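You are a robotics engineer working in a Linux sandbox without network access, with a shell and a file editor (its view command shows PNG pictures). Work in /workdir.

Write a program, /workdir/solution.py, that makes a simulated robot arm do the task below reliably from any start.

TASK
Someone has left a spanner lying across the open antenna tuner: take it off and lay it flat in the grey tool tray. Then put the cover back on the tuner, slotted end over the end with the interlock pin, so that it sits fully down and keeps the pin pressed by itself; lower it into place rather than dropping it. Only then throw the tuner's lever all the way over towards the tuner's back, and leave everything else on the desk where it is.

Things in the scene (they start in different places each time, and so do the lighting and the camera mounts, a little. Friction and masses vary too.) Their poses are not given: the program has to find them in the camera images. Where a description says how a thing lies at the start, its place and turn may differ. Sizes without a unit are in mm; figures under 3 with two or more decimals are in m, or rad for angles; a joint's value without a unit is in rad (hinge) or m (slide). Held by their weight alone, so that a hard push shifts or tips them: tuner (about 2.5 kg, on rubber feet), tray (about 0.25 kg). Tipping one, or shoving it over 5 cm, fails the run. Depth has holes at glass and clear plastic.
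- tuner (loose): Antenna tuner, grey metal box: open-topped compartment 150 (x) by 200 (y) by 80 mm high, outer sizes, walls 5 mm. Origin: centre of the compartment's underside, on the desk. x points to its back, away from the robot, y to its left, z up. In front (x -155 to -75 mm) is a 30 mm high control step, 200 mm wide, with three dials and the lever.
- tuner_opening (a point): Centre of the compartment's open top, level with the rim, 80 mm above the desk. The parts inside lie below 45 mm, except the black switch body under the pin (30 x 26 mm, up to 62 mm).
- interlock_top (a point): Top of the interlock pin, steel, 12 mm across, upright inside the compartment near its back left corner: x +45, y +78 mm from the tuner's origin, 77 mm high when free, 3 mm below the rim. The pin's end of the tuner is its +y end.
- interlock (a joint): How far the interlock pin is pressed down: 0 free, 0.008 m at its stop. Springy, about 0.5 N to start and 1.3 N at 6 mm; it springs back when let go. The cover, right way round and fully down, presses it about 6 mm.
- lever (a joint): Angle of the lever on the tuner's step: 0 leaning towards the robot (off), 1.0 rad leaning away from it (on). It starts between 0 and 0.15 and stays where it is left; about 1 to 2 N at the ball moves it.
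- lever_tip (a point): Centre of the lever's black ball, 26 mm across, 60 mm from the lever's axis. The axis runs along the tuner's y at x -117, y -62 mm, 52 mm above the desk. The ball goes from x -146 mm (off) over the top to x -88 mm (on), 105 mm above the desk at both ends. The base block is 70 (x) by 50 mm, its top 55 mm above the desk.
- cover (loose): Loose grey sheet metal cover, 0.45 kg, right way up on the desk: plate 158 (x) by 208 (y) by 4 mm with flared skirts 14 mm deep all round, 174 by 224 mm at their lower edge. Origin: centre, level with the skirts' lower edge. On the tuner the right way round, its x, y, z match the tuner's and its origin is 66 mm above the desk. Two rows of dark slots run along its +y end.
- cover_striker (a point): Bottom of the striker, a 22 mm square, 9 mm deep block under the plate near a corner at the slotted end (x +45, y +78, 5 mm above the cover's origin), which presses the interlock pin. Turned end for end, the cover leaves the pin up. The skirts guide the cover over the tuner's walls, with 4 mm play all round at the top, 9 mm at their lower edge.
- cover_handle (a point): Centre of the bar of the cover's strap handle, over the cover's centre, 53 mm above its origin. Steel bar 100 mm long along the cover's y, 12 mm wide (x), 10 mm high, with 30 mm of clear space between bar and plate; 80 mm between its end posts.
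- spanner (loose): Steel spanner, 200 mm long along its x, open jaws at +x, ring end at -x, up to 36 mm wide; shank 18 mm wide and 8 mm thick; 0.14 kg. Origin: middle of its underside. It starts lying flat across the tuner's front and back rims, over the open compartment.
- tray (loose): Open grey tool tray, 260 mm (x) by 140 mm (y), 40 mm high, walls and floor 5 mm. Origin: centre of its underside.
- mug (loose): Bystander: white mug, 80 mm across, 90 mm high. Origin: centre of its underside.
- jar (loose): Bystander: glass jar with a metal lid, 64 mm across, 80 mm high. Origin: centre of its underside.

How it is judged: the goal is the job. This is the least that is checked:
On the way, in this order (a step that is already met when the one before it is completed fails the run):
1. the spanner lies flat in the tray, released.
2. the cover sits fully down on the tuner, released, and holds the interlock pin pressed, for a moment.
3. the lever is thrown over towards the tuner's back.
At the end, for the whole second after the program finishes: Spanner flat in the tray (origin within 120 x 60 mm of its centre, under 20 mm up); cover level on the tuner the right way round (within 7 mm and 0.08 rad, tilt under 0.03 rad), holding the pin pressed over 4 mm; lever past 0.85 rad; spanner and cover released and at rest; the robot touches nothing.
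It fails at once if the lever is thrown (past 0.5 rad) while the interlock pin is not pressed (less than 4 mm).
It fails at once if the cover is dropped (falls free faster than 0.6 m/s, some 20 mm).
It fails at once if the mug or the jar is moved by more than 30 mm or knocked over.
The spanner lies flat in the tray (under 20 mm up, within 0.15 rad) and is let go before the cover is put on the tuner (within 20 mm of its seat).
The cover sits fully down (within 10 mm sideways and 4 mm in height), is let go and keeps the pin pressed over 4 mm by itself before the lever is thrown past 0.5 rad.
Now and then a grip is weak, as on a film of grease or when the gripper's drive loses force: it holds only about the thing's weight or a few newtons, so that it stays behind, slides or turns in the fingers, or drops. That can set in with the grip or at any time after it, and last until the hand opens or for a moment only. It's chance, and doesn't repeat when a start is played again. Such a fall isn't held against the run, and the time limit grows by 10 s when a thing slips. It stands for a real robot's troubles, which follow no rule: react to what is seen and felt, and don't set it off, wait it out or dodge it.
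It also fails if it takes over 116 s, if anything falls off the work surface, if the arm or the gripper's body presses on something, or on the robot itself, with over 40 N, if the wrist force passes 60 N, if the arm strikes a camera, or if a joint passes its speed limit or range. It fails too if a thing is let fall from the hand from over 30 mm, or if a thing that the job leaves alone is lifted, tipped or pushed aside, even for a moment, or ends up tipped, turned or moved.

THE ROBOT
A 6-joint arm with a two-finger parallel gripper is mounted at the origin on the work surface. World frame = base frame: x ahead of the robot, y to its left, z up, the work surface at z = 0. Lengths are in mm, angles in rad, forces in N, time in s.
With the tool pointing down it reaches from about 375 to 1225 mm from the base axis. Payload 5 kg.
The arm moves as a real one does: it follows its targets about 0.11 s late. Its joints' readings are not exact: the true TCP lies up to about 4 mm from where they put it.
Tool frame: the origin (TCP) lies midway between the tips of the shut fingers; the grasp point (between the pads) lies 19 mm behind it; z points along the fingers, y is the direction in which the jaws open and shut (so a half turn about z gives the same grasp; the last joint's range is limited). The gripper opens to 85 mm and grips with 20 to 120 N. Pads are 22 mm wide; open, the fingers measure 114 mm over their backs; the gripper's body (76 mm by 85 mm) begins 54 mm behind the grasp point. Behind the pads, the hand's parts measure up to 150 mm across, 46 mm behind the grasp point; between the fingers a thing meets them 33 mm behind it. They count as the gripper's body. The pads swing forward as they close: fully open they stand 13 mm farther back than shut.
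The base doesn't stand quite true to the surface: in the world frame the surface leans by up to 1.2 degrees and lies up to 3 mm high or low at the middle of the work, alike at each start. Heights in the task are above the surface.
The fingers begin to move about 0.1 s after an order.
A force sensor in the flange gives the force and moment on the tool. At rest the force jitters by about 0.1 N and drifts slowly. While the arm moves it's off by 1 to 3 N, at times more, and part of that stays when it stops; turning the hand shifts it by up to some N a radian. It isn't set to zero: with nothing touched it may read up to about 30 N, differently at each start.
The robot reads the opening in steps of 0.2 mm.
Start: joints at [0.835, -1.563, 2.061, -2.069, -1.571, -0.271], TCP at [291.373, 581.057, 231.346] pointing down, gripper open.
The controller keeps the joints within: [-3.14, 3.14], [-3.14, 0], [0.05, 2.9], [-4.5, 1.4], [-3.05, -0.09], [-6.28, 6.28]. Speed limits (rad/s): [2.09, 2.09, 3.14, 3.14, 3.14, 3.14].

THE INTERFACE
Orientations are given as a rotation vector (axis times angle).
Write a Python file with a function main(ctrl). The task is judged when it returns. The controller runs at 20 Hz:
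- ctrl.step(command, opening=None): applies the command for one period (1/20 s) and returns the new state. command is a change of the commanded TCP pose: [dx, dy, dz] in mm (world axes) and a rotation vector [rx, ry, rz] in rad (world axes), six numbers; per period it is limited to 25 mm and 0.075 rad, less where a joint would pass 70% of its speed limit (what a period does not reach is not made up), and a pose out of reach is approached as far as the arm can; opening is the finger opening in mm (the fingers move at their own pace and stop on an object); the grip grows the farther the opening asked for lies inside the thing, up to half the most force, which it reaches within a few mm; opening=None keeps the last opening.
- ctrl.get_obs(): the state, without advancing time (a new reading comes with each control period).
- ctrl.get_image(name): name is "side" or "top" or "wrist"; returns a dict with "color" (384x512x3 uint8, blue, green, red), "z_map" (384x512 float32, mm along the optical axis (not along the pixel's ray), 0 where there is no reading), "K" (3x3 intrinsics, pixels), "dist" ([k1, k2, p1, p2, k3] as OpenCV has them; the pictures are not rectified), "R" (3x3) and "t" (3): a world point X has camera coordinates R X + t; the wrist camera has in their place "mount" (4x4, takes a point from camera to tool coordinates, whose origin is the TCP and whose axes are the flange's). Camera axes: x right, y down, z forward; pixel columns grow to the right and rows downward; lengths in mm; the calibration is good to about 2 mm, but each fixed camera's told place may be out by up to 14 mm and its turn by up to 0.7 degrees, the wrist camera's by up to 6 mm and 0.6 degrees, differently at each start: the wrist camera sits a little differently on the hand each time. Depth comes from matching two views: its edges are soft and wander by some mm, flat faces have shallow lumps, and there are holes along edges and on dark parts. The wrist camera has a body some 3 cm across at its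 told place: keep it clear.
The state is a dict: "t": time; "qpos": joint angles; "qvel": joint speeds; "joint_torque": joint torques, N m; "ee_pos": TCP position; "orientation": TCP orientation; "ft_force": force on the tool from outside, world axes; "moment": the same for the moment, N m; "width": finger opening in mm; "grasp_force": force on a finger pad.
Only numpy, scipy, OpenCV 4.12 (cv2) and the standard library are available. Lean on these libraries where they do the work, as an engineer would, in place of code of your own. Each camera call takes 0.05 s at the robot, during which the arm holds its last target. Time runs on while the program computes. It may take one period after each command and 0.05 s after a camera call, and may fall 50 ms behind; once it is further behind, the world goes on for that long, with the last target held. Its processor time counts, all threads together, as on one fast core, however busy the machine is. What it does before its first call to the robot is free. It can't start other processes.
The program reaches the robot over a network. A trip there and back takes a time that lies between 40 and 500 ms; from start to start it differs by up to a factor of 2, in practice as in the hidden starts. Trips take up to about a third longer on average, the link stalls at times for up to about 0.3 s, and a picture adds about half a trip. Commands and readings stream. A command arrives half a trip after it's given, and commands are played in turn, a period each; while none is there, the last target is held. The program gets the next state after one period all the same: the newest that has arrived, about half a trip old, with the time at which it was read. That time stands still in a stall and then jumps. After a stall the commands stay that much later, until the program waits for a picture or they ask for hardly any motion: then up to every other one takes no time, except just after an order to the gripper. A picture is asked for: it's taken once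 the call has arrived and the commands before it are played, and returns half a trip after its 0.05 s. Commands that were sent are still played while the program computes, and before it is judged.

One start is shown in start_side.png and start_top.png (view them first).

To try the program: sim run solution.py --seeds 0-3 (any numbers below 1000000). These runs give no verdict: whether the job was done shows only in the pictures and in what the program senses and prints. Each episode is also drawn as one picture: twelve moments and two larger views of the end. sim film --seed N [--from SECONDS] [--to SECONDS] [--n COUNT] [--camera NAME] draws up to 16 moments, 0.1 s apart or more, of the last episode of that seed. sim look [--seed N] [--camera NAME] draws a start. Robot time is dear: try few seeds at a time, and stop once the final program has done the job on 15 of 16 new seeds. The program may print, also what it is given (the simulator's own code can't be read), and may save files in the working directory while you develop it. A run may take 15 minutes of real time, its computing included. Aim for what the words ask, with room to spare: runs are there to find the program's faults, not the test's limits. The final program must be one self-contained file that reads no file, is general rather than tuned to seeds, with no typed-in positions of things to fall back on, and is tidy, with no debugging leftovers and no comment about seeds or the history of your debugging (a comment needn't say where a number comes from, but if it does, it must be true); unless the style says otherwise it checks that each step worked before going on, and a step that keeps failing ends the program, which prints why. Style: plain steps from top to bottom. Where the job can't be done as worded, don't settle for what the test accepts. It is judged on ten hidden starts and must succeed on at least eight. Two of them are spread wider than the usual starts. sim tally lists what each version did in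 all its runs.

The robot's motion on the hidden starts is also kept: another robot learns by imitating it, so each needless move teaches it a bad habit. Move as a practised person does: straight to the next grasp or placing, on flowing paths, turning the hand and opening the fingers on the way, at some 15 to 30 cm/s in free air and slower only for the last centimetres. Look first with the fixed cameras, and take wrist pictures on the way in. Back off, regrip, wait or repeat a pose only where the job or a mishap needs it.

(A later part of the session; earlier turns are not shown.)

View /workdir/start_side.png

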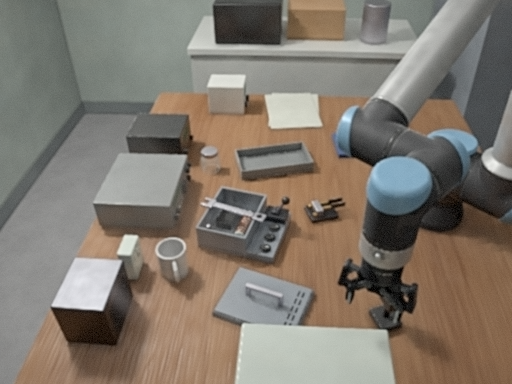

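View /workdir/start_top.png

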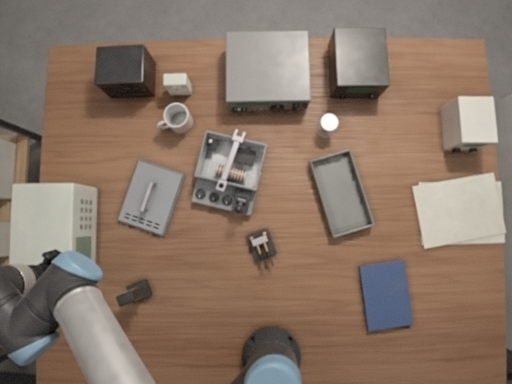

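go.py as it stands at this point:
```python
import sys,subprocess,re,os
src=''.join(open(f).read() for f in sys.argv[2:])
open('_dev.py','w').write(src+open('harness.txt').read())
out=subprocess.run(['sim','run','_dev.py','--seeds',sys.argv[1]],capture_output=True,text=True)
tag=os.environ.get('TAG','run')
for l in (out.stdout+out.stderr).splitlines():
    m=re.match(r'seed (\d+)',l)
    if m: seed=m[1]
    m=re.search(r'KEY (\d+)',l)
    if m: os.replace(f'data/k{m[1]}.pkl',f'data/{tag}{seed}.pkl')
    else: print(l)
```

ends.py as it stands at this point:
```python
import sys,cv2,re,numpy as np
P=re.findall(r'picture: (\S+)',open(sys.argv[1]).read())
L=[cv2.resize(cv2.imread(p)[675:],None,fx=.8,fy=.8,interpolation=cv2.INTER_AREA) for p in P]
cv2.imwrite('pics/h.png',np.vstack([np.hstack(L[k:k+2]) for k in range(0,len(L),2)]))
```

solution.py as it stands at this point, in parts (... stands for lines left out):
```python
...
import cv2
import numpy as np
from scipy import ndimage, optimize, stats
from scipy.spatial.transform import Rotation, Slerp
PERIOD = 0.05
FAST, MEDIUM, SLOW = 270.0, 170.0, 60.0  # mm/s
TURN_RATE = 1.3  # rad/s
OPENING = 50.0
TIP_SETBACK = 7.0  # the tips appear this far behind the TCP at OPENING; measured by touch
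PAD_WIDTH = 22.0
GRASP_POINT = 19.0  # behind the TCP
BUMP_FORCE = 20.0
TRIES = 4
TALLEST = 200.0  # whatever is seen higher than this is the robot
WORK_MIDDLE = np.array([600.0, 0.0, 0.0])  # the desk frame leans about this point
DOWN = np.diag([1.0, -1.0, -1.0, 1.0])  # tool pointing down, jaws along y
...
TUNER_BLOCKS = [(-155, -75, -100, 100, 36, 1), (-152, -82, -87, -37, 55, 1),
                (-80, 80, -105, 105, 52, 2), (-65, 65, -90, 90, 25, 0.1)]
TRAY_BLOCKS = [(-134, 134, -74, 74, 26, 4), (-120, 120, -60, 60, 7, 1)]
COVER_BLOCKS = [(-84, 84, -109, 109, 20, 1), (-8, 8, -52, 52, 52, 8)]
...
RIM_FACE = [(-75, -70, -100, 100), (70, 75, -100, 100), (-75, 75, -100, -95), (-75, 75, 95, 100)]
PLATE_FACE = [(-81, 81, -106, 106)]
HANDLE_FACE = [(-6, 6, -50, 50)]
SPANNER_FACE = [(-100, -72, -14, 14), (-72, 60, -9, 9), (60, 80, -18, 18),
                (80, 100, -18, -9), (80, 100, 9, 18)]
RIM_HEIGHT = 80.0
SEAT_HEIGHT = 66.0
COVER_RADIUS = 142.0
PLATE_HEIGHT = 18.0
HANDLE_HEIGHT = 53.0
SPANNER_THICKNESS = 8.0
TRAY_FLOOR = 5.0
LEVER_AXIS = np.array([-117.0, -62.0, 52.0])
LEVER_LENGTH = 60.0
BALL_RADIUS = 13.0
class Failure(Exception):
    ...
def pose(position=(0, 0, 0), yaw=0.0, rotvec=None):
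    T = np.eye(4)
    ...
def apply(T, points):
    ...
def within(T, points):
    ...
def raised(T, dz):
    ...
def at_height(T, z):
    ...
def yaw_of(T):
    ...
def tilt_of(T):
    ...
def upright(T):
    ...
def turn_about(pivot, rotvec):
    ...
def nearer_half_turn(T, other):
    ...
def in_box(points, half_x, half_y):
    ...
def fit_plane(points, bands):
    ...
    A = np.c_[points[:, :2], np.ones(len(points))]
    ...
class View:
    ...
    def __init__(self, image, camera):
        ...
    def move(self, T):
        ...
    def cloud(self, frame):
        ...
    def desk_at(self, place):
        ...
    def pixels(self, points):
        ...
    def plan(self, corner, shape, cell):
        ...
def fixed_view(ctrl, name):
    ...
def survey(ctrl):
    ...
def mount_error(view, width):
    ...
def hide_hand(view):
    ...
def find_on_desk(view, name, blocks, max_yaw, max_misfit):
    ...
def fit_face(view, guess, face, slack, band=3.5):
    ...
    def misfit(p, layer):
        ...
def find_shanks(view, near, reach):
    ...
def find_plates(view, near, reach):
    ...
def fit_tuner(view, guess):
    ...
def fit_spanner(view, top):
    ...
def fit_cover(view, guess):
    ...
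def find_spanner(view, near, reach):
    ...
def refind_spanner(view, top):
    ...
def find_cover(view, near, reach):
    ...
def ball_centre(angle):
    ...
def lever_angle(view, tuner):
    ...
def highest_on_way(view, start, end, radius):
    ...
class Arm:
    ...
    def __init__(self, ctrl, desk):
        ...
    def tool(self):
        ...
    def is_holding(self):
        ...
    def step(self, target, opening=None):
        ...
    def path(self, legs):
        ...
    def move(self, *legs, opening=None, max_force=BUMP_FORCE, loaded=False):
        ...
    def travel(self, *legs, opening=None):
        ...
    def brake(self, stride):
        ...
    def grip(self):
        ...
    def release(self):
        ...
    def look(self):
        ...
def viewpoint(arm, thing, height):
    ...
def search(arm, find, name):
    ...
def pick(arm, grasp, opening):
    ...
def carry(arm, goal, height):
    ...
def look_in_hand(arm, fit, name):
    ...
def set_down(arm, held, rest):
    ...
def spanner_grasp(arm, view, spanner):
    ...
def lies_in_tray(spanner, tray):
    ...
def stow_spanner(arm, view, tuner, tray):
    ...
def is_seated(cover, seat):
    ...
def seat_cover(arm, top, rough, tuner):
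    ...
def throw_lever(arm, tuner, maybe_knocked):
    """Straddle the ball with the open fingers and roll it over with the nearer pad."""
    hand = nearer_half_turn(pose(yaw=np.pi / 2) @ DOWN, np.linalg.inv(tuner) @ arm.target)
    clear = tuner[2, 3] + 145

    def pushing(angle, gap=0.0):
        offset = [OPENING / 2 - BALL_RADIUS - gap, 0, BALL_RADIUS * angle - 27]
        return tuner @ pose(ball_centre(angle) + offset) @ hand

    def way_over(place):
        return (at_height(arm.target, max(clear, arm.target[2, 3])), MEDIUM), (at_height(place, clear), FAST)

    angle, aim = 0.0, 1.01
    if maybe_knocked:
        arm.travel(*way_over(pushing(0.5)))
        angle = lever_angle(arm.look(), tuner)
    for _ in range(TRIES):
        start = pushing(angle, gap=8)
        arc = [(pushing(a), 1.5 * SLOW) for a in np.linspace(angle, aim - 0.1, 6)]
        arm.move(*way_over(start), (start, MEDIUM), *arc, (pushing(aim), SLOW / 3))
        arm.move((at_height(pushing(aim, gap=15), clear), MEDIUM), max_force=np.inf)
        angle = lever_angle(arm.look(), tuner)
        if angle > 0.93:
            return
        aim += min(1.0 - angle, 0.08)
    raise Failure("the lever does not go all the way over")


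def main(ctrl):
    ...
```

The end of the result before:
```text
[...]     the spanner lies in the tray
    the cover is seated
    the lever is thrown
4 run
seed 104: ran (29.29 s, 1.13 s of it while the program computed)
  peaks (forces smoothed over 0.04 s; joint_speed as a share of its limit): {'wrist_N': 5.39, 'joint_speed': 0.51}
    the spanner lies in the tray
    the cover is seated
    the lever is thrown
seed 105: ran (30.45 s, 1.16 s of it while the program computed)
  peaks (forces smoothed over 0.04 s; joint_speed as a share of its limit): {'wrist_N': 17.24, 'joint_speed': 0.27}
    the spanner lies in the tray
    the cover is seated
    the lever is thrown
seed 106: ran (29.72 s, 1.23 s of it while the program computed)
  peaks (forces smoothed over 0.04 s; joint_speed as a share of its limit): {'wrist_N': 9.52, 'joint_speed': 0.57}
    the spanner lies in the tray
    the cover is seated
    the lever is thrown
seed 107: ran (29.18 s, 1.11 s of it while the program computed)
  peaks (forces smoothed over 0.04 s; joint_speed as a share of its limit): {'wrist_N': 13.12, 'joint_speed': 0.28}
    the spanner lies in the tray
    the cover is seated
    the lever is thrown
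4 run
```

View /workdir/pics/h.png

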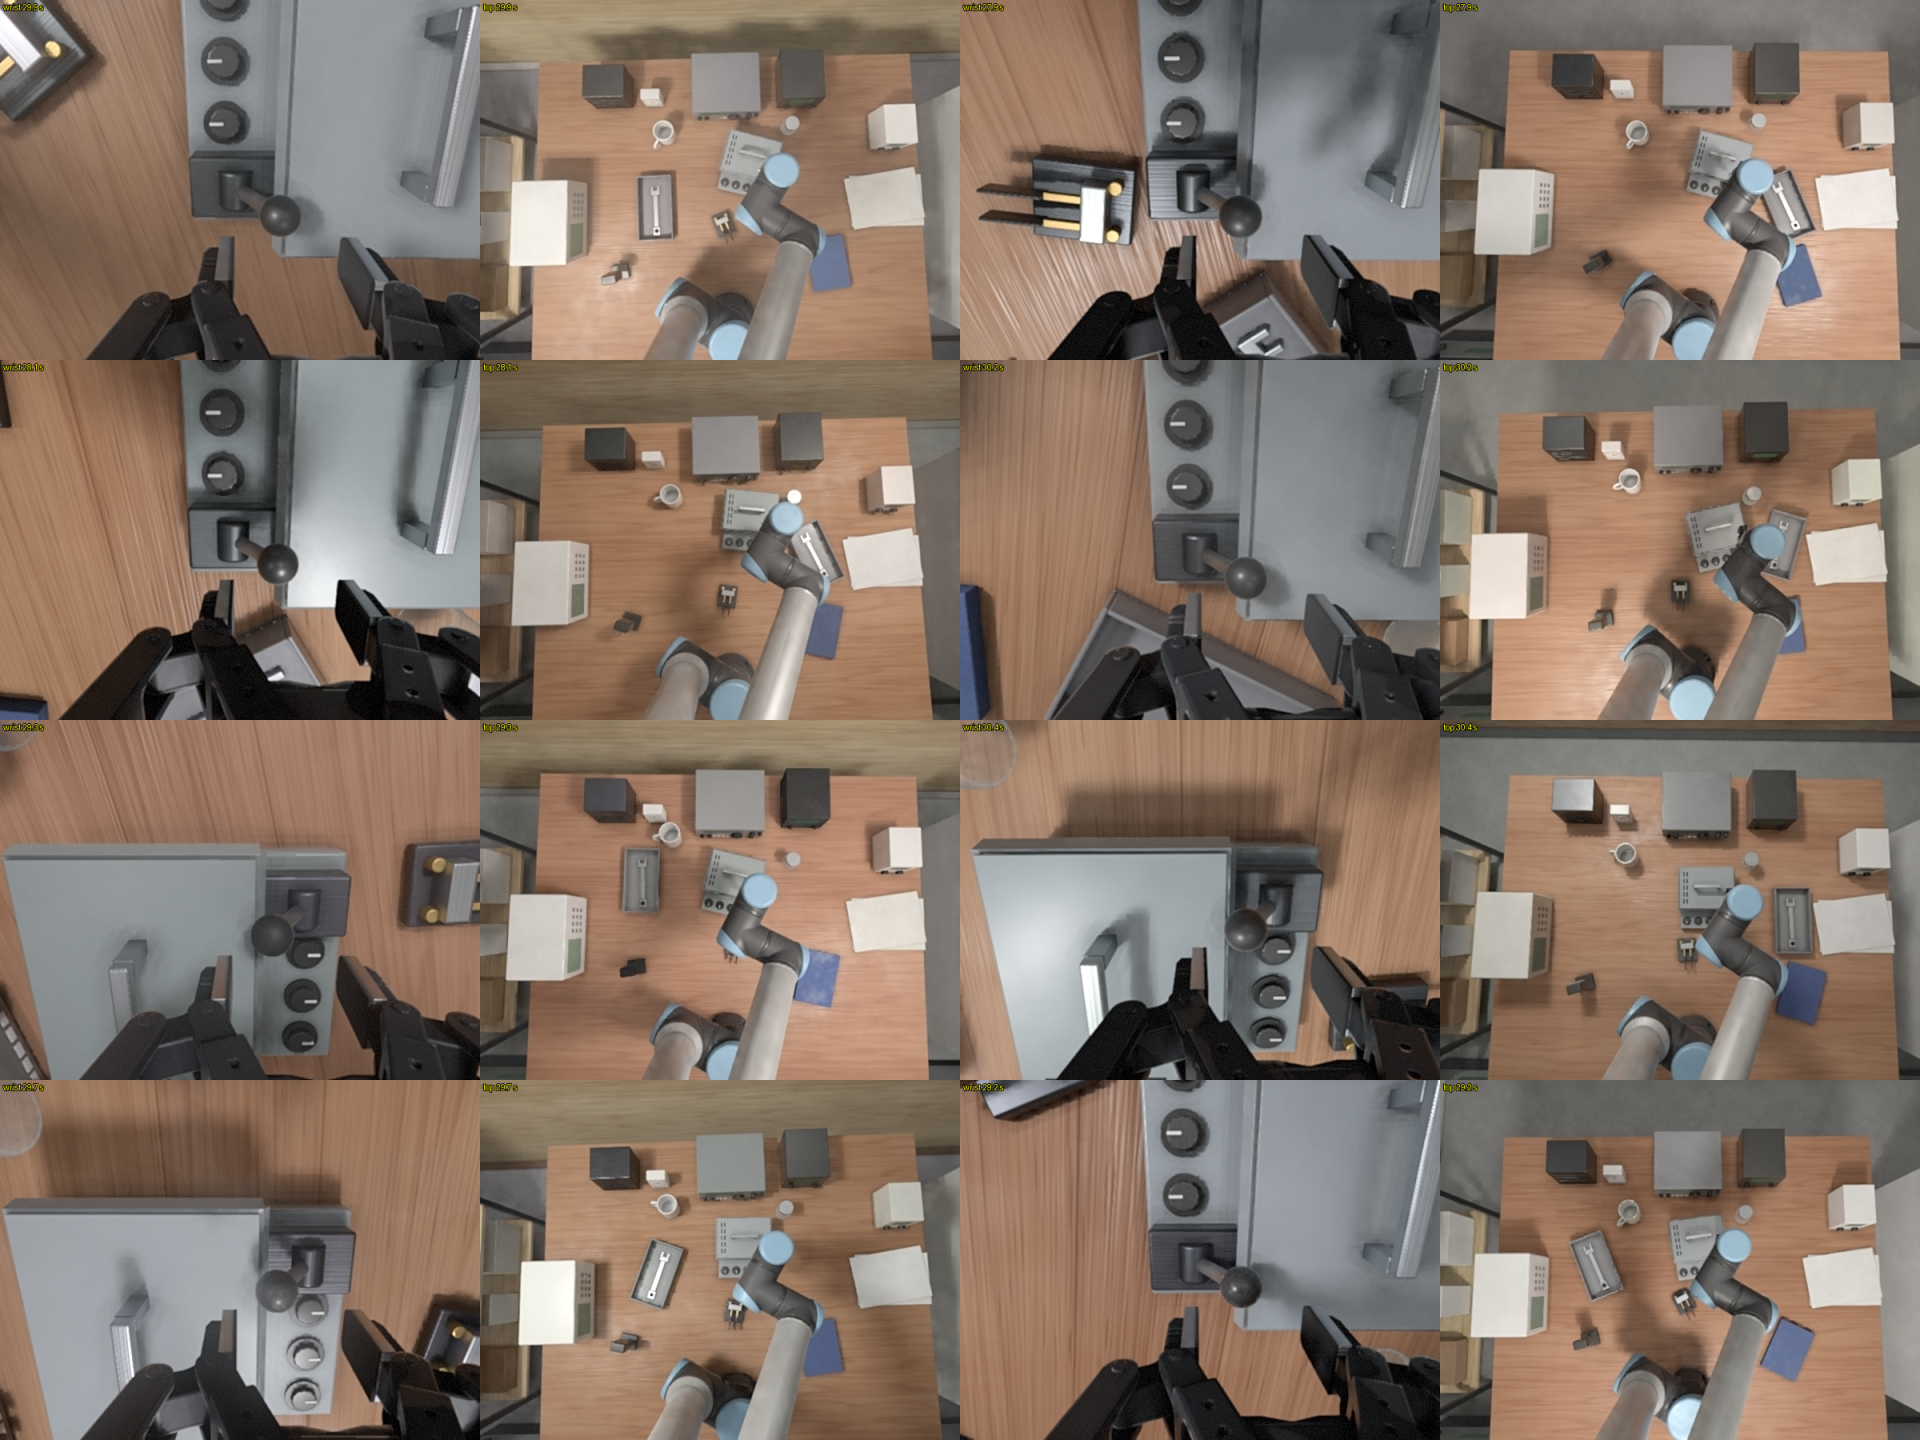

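```bash
cd /workdir; for s in 101 105; do python3 go.py $s solution.py dbg.py | grep -v "drawn\|the "; done; cat > pk.py <<'E'
import pickle,sys,numpy as np
from scipy.ndimage import median_filter
np.set_printoptions(precision=1,suppress=True)
for f in sys.argv[1:]:
  log,ims=pickle.load(open(f'data/{f}.pkl','rb'));F=np.array([l[2]['ft_force'] for l in log]);D=F-median_filter(F,(61,1));print(f)
  for l,d in zip(log,D):
    if np.linalg.norm(d)>6.5: print(' ',l[2]['t'],l[2]['ee_pos'],d,l[2]['width'])
E
python3 pk.py run101 run105
```

```text
  peaks (forces smoothed over 0.04 s; joint_speed as a share of its limit): {'wrist_N': 23.06, 'joint_speed': 0.4}
  printed:
    [4:0.60][5:0.47][5:0.64] grasp [-0.  0.  0.] 42.0 [ 605.99 -129.57   80.08] tilt 0.00
    [5:0.31][5:0.25] setdown True [-1.52  1.66 70.71] yaw -0.000 tilt 0.000
    [5:0.45][5:0.37] intray True [-0.01  0.01  5.6 ] yaw 0.000 tilt 0.001
    [1:0.87][1:0.40][1:0.53][1:0.20] setdown True [ 0.4  -1.78 40.84] yaw 0.012 tilt 0.003
    [1:0.54][1:0.32] seated True [-0.07  0.12  1.02] yaw 0.000 tilt 0.007
     lever 0.95
    end t 26.65
1 run
  peaks (forces smoothed over 0.04 s; joint_speed as a share of its limit): {'wrist_N': 13.19, 'joint_speed': 0.27}
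  printed:
    [4:0.38][5:0.64][5:0.48] grasp [-0.  0.  0.] 42.0 [591.98 -76.52  81.37] tilt 0.00
    [5:0.31][5:0.26] setdown True [-0.07  1.63 68.48] yaw -0.000 tilt 0.005
    [5:0.43][5:0.35] intray True [-0.03  0.01  5.17] yaw 0.000 tilt 0.004
    [1:0.85][1:0.40][1:0.52][1:0.24] setdown True [-0.54  0.15 40.61] yaw 0.003 tilt 0.002
    [1:0.54][1:0.33] seated True [0.24 0.08 0.6 ] yaw -0.008 tilt 0.010
     lever 0.97
    end t 29.3417
1 run
run101
  6.7333 [ 604.4 -130.    79.5] [0.8 3.3 5.8] 17.538
  22.0 [613.3 -98.3 100.1] [-2.3  0.5  7.2] 10.878
  22.0417 [613.5 -98.4 100.1] [-2.1  0.2  7.2] 10.878
  24.5917 [ 468.9 -127.8   78.1] [-4.7  0.4  6.1] 49.95
  25.4833 [ 523.9 -141.7   87.7] [-7.9  1.1  4.1] 49.95
  25.525 [ 524.1 -141.7   87.5] [-12.1   2.1   8.7] 49.95
  25.575 [ 524.3 -141.8   87.4] [-15.1   2.4  11.9] 49.95
  25.625 [ 524.4 -141.8   87.3] [-16.5   2.8  14. ] 49.95
  25.675 [ 524.4 -141.8   87.3] [-17.6   3.2  14.7] 49.95
  25.7167 [ 524.4 -141.8   87.3] [-17.    2.9  13.4] 49.95
  25.7667 [ 524.3 -141.7   87.5] [-14.3   1.6   7. ] 49.95
  25.8333 [ 523.8 -141.5   88.5] [-5.1  0.8 -6.9] 49.95
run105
  28.2917 [ 512.4 -109.2   88.2] [-8.5 -0.6  5.3] 49.95
  28.3417 [ 512.5 -109.2   88.1] [-10.4  -0.4   7.1] 49.95
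  28.3917 [ 512.6 -109.2   88.1] [-11.1  -0.3   7.3] 49.95
  28.4333 [ 512.5 -109.2   88.2] [-9.3 -1.   3.9] 49.95
  28.4833 [ 512.2 -109.1   88.7] [-5.1 -2.  -5.9] 49.95
  28.4917 [ 512.2 -109.1   88.8] [-3.9 -1.3 -5.8] 49.95
```

```bash
cd /workdir; sed -i 's/angle, aim = 0.0, 1.01/angle, aim = 0.0, 1.0/; s/if angle > 0.93:/if angle > 0.92:/; s/aim += min(1.0 - angle, 0.08)/aim += 0.02/' solution.py; sim run solution.py --seeds 200-203 > a.log; sim run solution.py --seeds 204-207 >> a.log; grep -v "printed\|drawn\|spanner lies\|is seated" a.log; python3 ends.py a.log; cp pics/h.png pics/g.png;  sim run solution.py --seeds 208-211 > b.log; sim run solution.py --seeds 212-215 >> b.log; grep -v "printed\|drawn\|spanner lies\|is seated" b.log; python3 ends.py b.log
```

View /workdir/pics/g.png

View /workdir/pics/h.png

```text
seed 200: ran (30.46 s, 1.2 s of it while the program computed)
  peaks (forces smoothed over 0.04 s; joint_speed as a share of its limit): {'wrist_N': 6.74, 'joint_speed': 0.39}
    the lever is thrown
seed 201: ran (29.45 s, 1.27 s of it while the program computed)
  peaks (forces smoothed over 0.04 s; joint_speed as a share of its limit): {'wrist_N': 6.11, 'joint_speed': 0.56}
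    the lever is thrown
seed 202: ran (27.26 s, 1.17 s of it while the program computed)
  peaks (forces smoothed over 0.04 s; joint_speed as a share of its limit): {'wrist_N': 6.55, 'joint_speed': 0.32}
    the lever is thrown
seed 203: ran (28.67 s, 1.12 s of it while the program computed)
  peaks (forces smoothed over 0.04 s; joint_speed as a share of its limit): {'wrist_N': 16.13, 'joint_speed': 0.52}
    the lever is thrown
4 run
seed 204: ran (30.74 s, 1.04 s of it while the program computed)
  peaks (forces smoothed over 0.04 s; joint_speed as a share of its limit): {'wrist_N': 6.91, 'joint_speed': 0.36}
    the lever is thrown
seed 205: ran (33.62 s, 1.42 s of it while the program computed)
  peaks (forces smoothed over 0.04 s; joint_speed as a share of its limit): {'wrist_N': 6.87, 'joint_speed': 0.36}
    looking for the cover again
    the lever is thrown
seed 206: ran (28.88 s, 1.27 s of it while the program computed)
  peaks (forces smoothed over 0.04 s; joint_speed as a share of its limit): {'wrist_N': 9.43, 'joint_speed': 0.42}
    the lever is thrown
seed 207: ran (29.11 s, 1.32 s of it while the program computed)
  peaks (forces smoothed over 0.04 s; joint_speed as a share of its limit): {'wrist_N': 5.89, 'joint_speed': 0.28}
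    the lever is thrown
4 run
seed 208: ran (29.23 s, 1.25 s of it while the program computed)
  peaks (forces smoothed over 0.04 s; joint_speed as a share of its limit): {'wrist_N': 6.38, 'joint_speed': 0.31}
    the lever is thrown
seed 209: ran (29.97 s, 1.18 s of it while the program computed)
  peaks (forces smoothed over 0.04 s; joint_speed as a share of its limit): {'wrist_N': 7.26, 'joint_speed': 0.5}
    the lever is thrown
seed 210: ran (34.28 s, 1.38 s of it while the program computed)
  peaks (forces smoothed over 0.04 s; joint_speed as a share of its limit): {'wrist_N': 6.48, 'joint_speed': 0.55}
    looking for the spanner again
    the lever is thrown
seed 211: ran (29.27 s, 1.28 s of it while the program computed)
  peaks (forces smoothed over 0.04 s; joint_speed as a share of its limit): {'wrist_N': 7.03, 'joint_speed': 0.36}
    the lever is thrown
4 run
seed 212: ran (28.07 s, 1.23 s of it while the program computed)
  peaks (forces smoothed over 0.04 s; joint_speed as a share of its limit): {'wrist_N': 5.47, 'joint_speed': 0.53}
    the lever is thrown
seed 213: ran (30.77 s, 1.19 s of it while the program computed)
  peaks (forces smoothed over 0.04 s; joint_speed as a share of its limit): {'wrist_N': 6.78, 'joint_speed': 0.35}
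    the lever is thrown
seed 214: ran (35.33 s, 1.35 s of it while the program computed)
  peaks (forces smoothed over 0.04 s; joint_speed as a share of its limit): {'wrist_N': 7.32, 'joint_speed': 0.32}
    looking for the cover again
    the lever is thrown
seed 215: ran (29.33 s, 1.22 s of it while the program computed)
  peaks (forces smoothed over 0.04 s; joint_speed as a share of its limit): {'wrist_N': 7.03, 'joint_speed': 0.32}
    the lever is thrown
4 run
```

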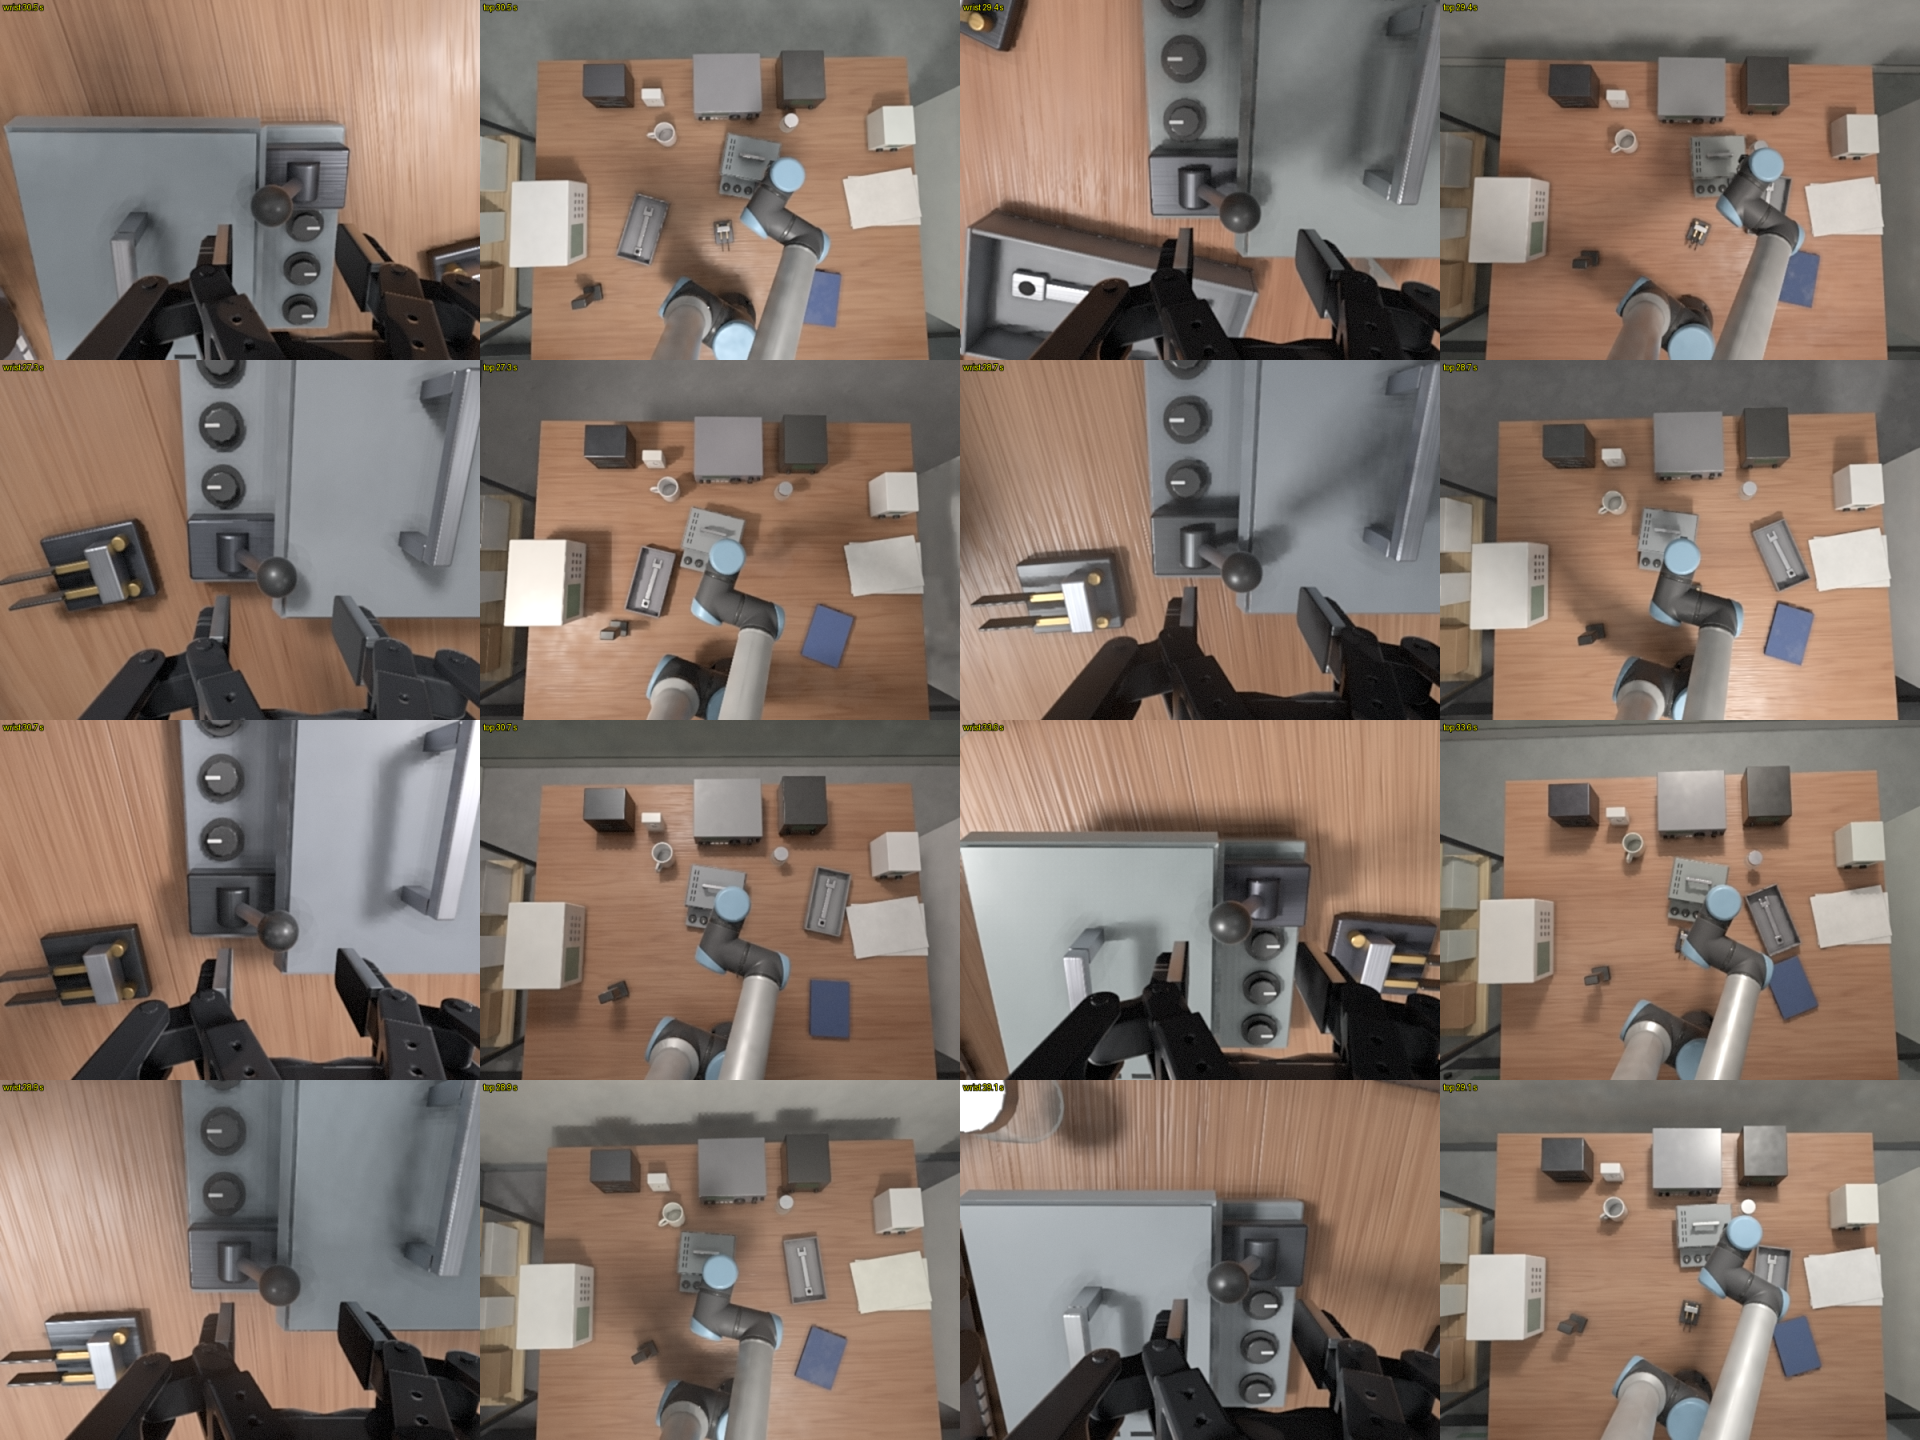

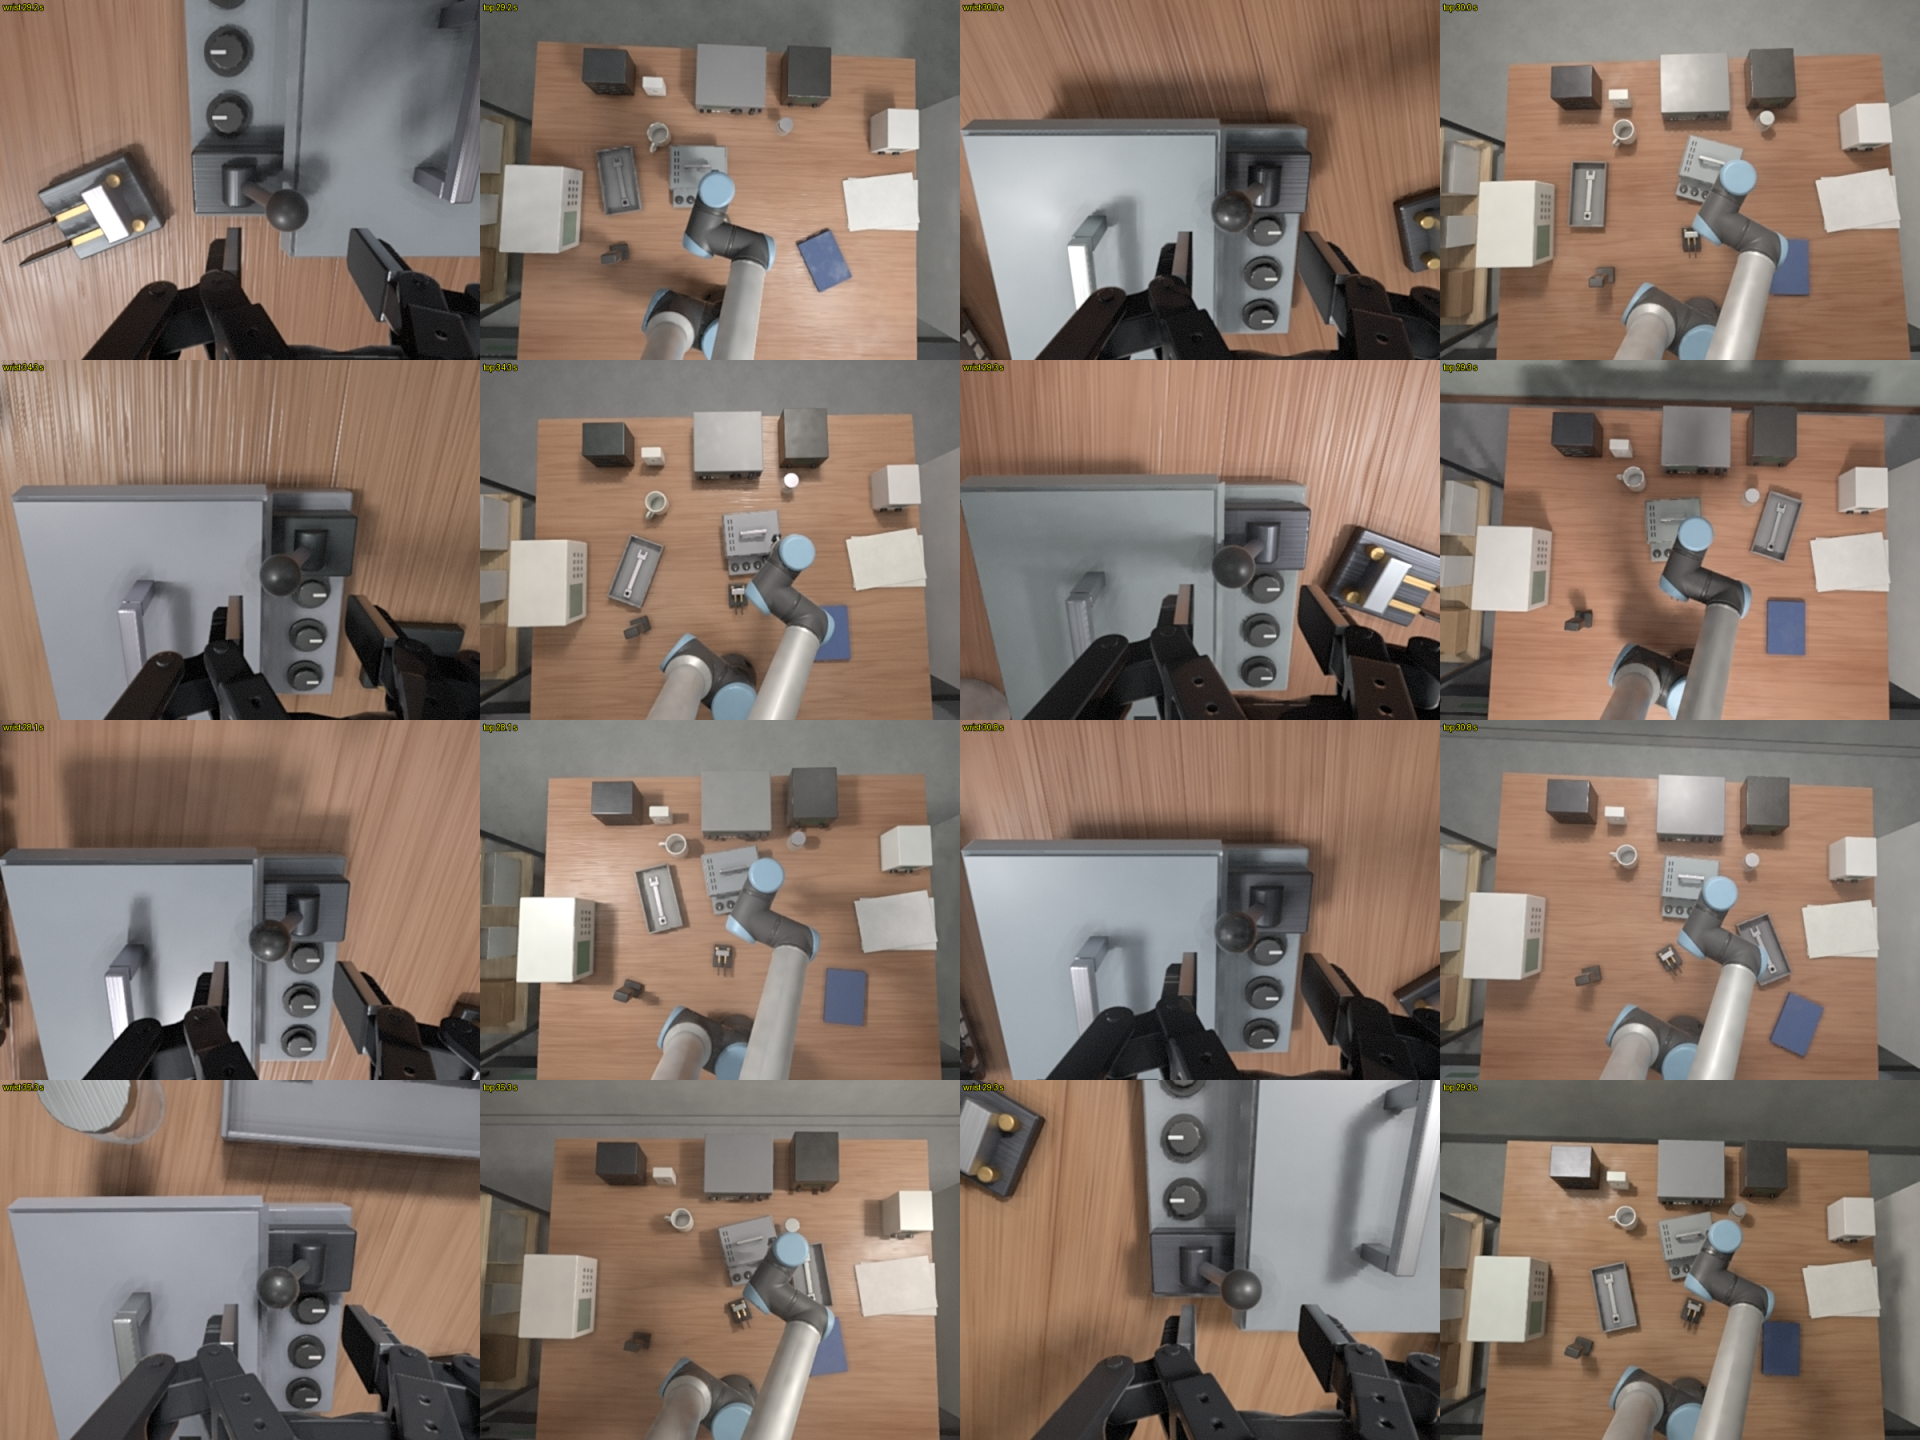

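```bash
cd /workdir; f(){ sim film --seed $1 --from $2 --to $3 --n 12 --camera wrist | grep -o '/workdir/\S*png' | tail -1; }; A=$(f 205 15.5 21); B=$(f 210 5.5 11); C=$(f 214 15.5 21); python3 -c "
import cv2,numpy as np
L=[cv2.imread(p) for p in '$A $B $C'.split()];cv2.imwrite('pics/h.png',np.vstack([cv2.resize(l,(1100,int(1100*l.shape[0]/l.shape[1]))) for l in L]))"; sim tally | tail -25; grep -n "#\|open(\|seed" solution.py | grep -v -- ----; python3 -m pyflakes solution.py 2>/dev/null
```

View /workdir/pics/h.png

```text
versions 1-1: 8 runs
version 2, _dev.py: 4 runs, on seeds 0-3; peak wrist force 1 N, highest fall 0 mm, largest shift of a thing to be left alone 0 mm
version 3, _dev.py: 4 runs, on seeds 2-5; peak wrist force 38 N, highest fall 0 mm, largest shift of a thing to be left alone 0 mm
version 4, _dev.py: 4 runs, on seeds 0-3; peak wrist force 7 N, highest fall 0 mm, largest shift of a thing to be left alone 0 mm
version 5, _dev.py: 8 runs, on seeds 4-11; peak wrist force 8 N, highest fall 0 mm, largest shift of a thing to be left alone 0 mm
version 6, _dev.py: 6 runs, on seeds 0-5; peak wrist force 10 N, highest fall 117 mm, largest shift of a thing to be left alone 0 mm
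version 7, _dev.py: 4 runs, on seeds 6-9; peak wrist force 8 N, highest fall 118 mm, largest shift of a thing to be left alone 0 mm
version 8, _dev.py: 6 runs, on seeds 0-5; peak wrist force 7 N, highest fall 114 mm, largest shift of a thing to be left alone 0 mm
version 9, _dev.py: 6 runs, on seeds 5-10; peak wrist force 12 N, highest fall 94 mm, largest shift of a thing to be left alone 0 mm
version 10, _dev.py: 4 runs, on seeds 12-15; peak wrist force 9 N, highest fall 107 mm, largest shift of a thing to be left alone 0 mm
version 11, solution.py: 8 runs, on seeds 100-107; peak wrist force 23 N, highest fall 0 mm, largest shift of a thing to be left alone 0 mm
version 12, _dev.py: 2 runs, on seeds 101,105; peak wrist force 23 N, highest fall 0 mm, largest shift of a thing to be left alone 0 mm
version 13, solution.py as it stands: 16 runs, on seeds 200-215; peak wrist force 16 N, highest fall 0 mm, largest shift of a thing to be left alone 0 mm
12:FAST, MEDIUM, SLOW = 270.0, 170.0, 60.0  # mm/s
13:TURN_RATE = 1.3  # rad/s
15:TIP_SETBACK = 7.0  # the tips appear this far behind the TCP at OPENING; measured by touch
17:GRASP_POINT = 19.0  # behind the TCP
20:TALLEST = 200.0  # whatever is seen higher than this is the robot
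21:WORK_MIDDLE = np.array([600.0, 0.0, 0.0])  # the desk frame leans about this point
22:DOWN = np.diag([1.0, -1.0, -1.0, 1.0])  # tool pointing down, jaws along y
24:# Shapes as the top camera sees them (thin walls come out wider and lower than they are).
25:# Blocks are x0, x1, y0, y1, height, weight in the match; later ones override earlier ones.
31:# Top faces for the wrist camera: rectangles x0, x1, y0, y1.
215:    model = np.zeros((*x.shape, 3), np.float32)  # weight, height, wood
362:    # From close by the plate's ends are out of sight, so the handle gives the place along y.
597:            # Outwards from the opening come pad, finger and linkage, each higher above the tips.
711:        # 1. Find everything with the fixed cameras.
717:        # 2. Measure the tuner on the way to the spanner; this also shows the top camera's offset.
725:        # 3. Spanner into the tray.
729:        # 4. Cover onto the tuner.
733:        # 5. Lever over.
```

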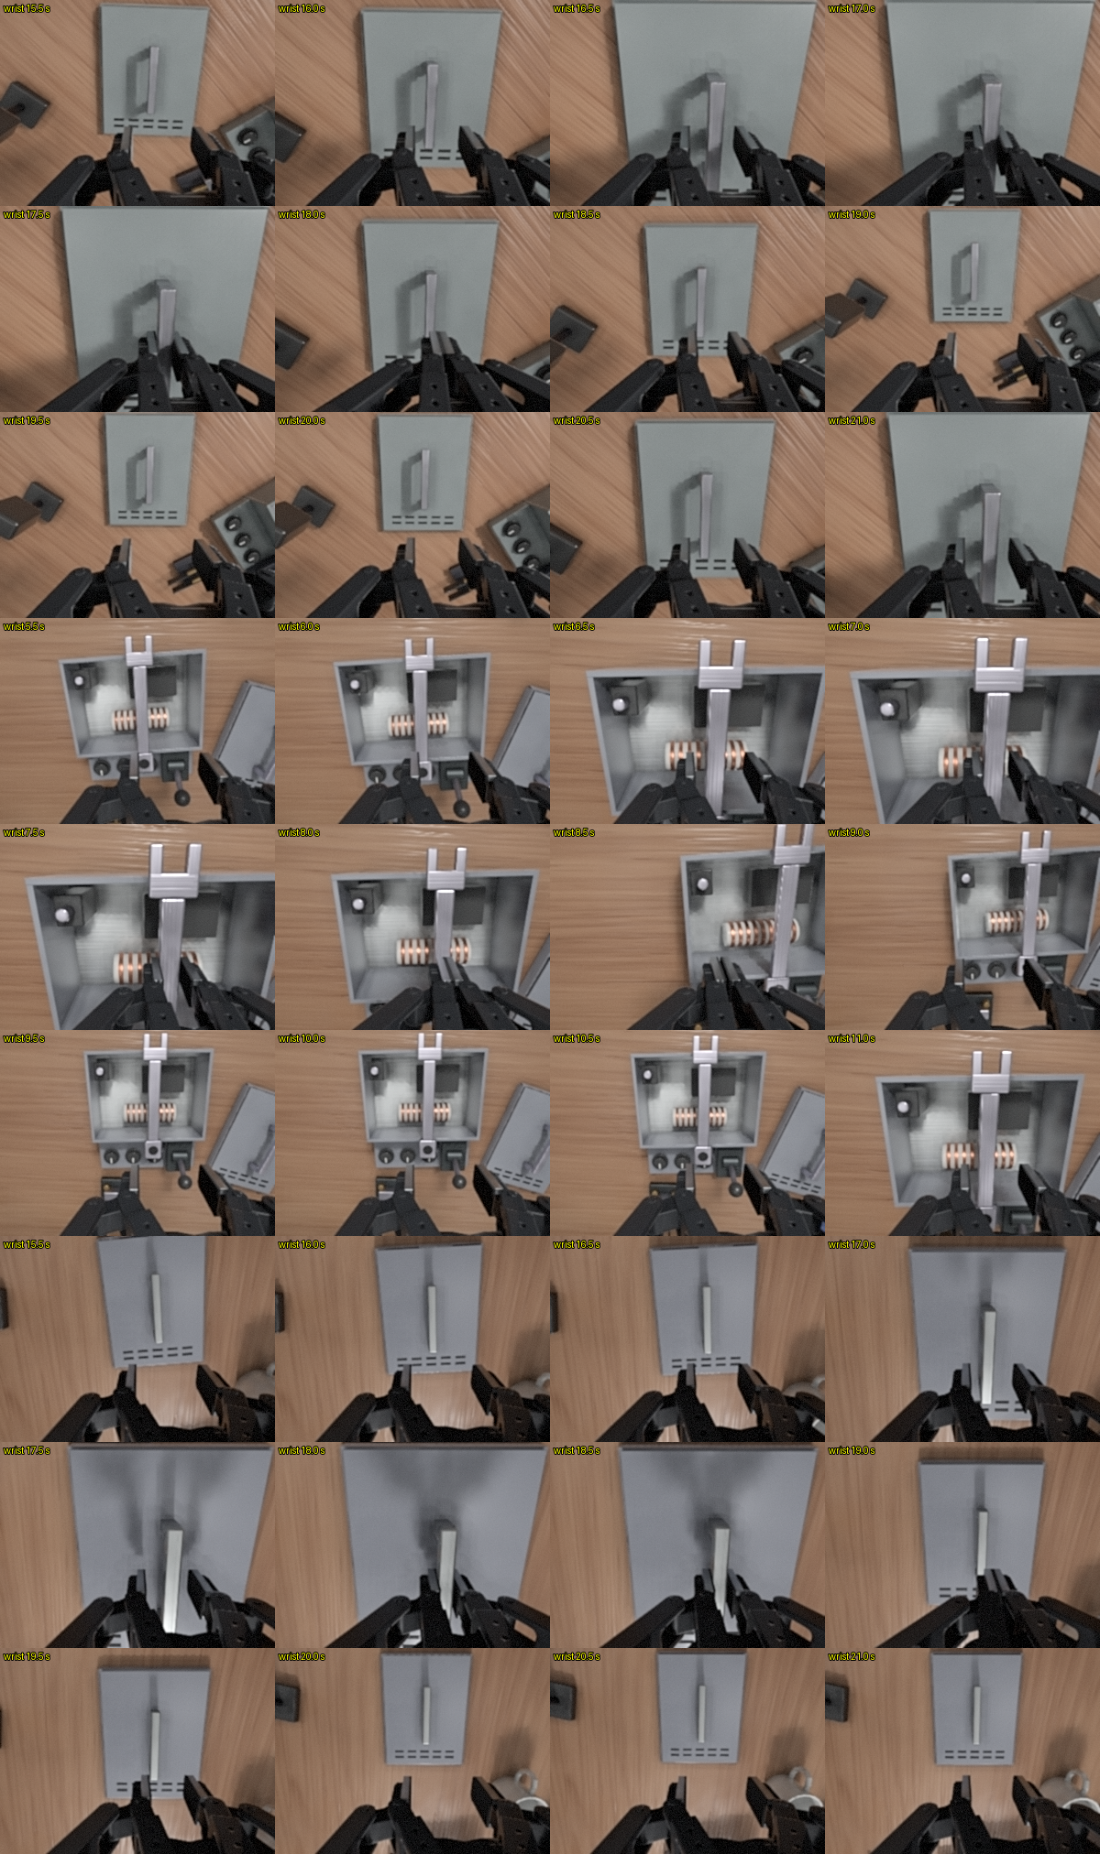

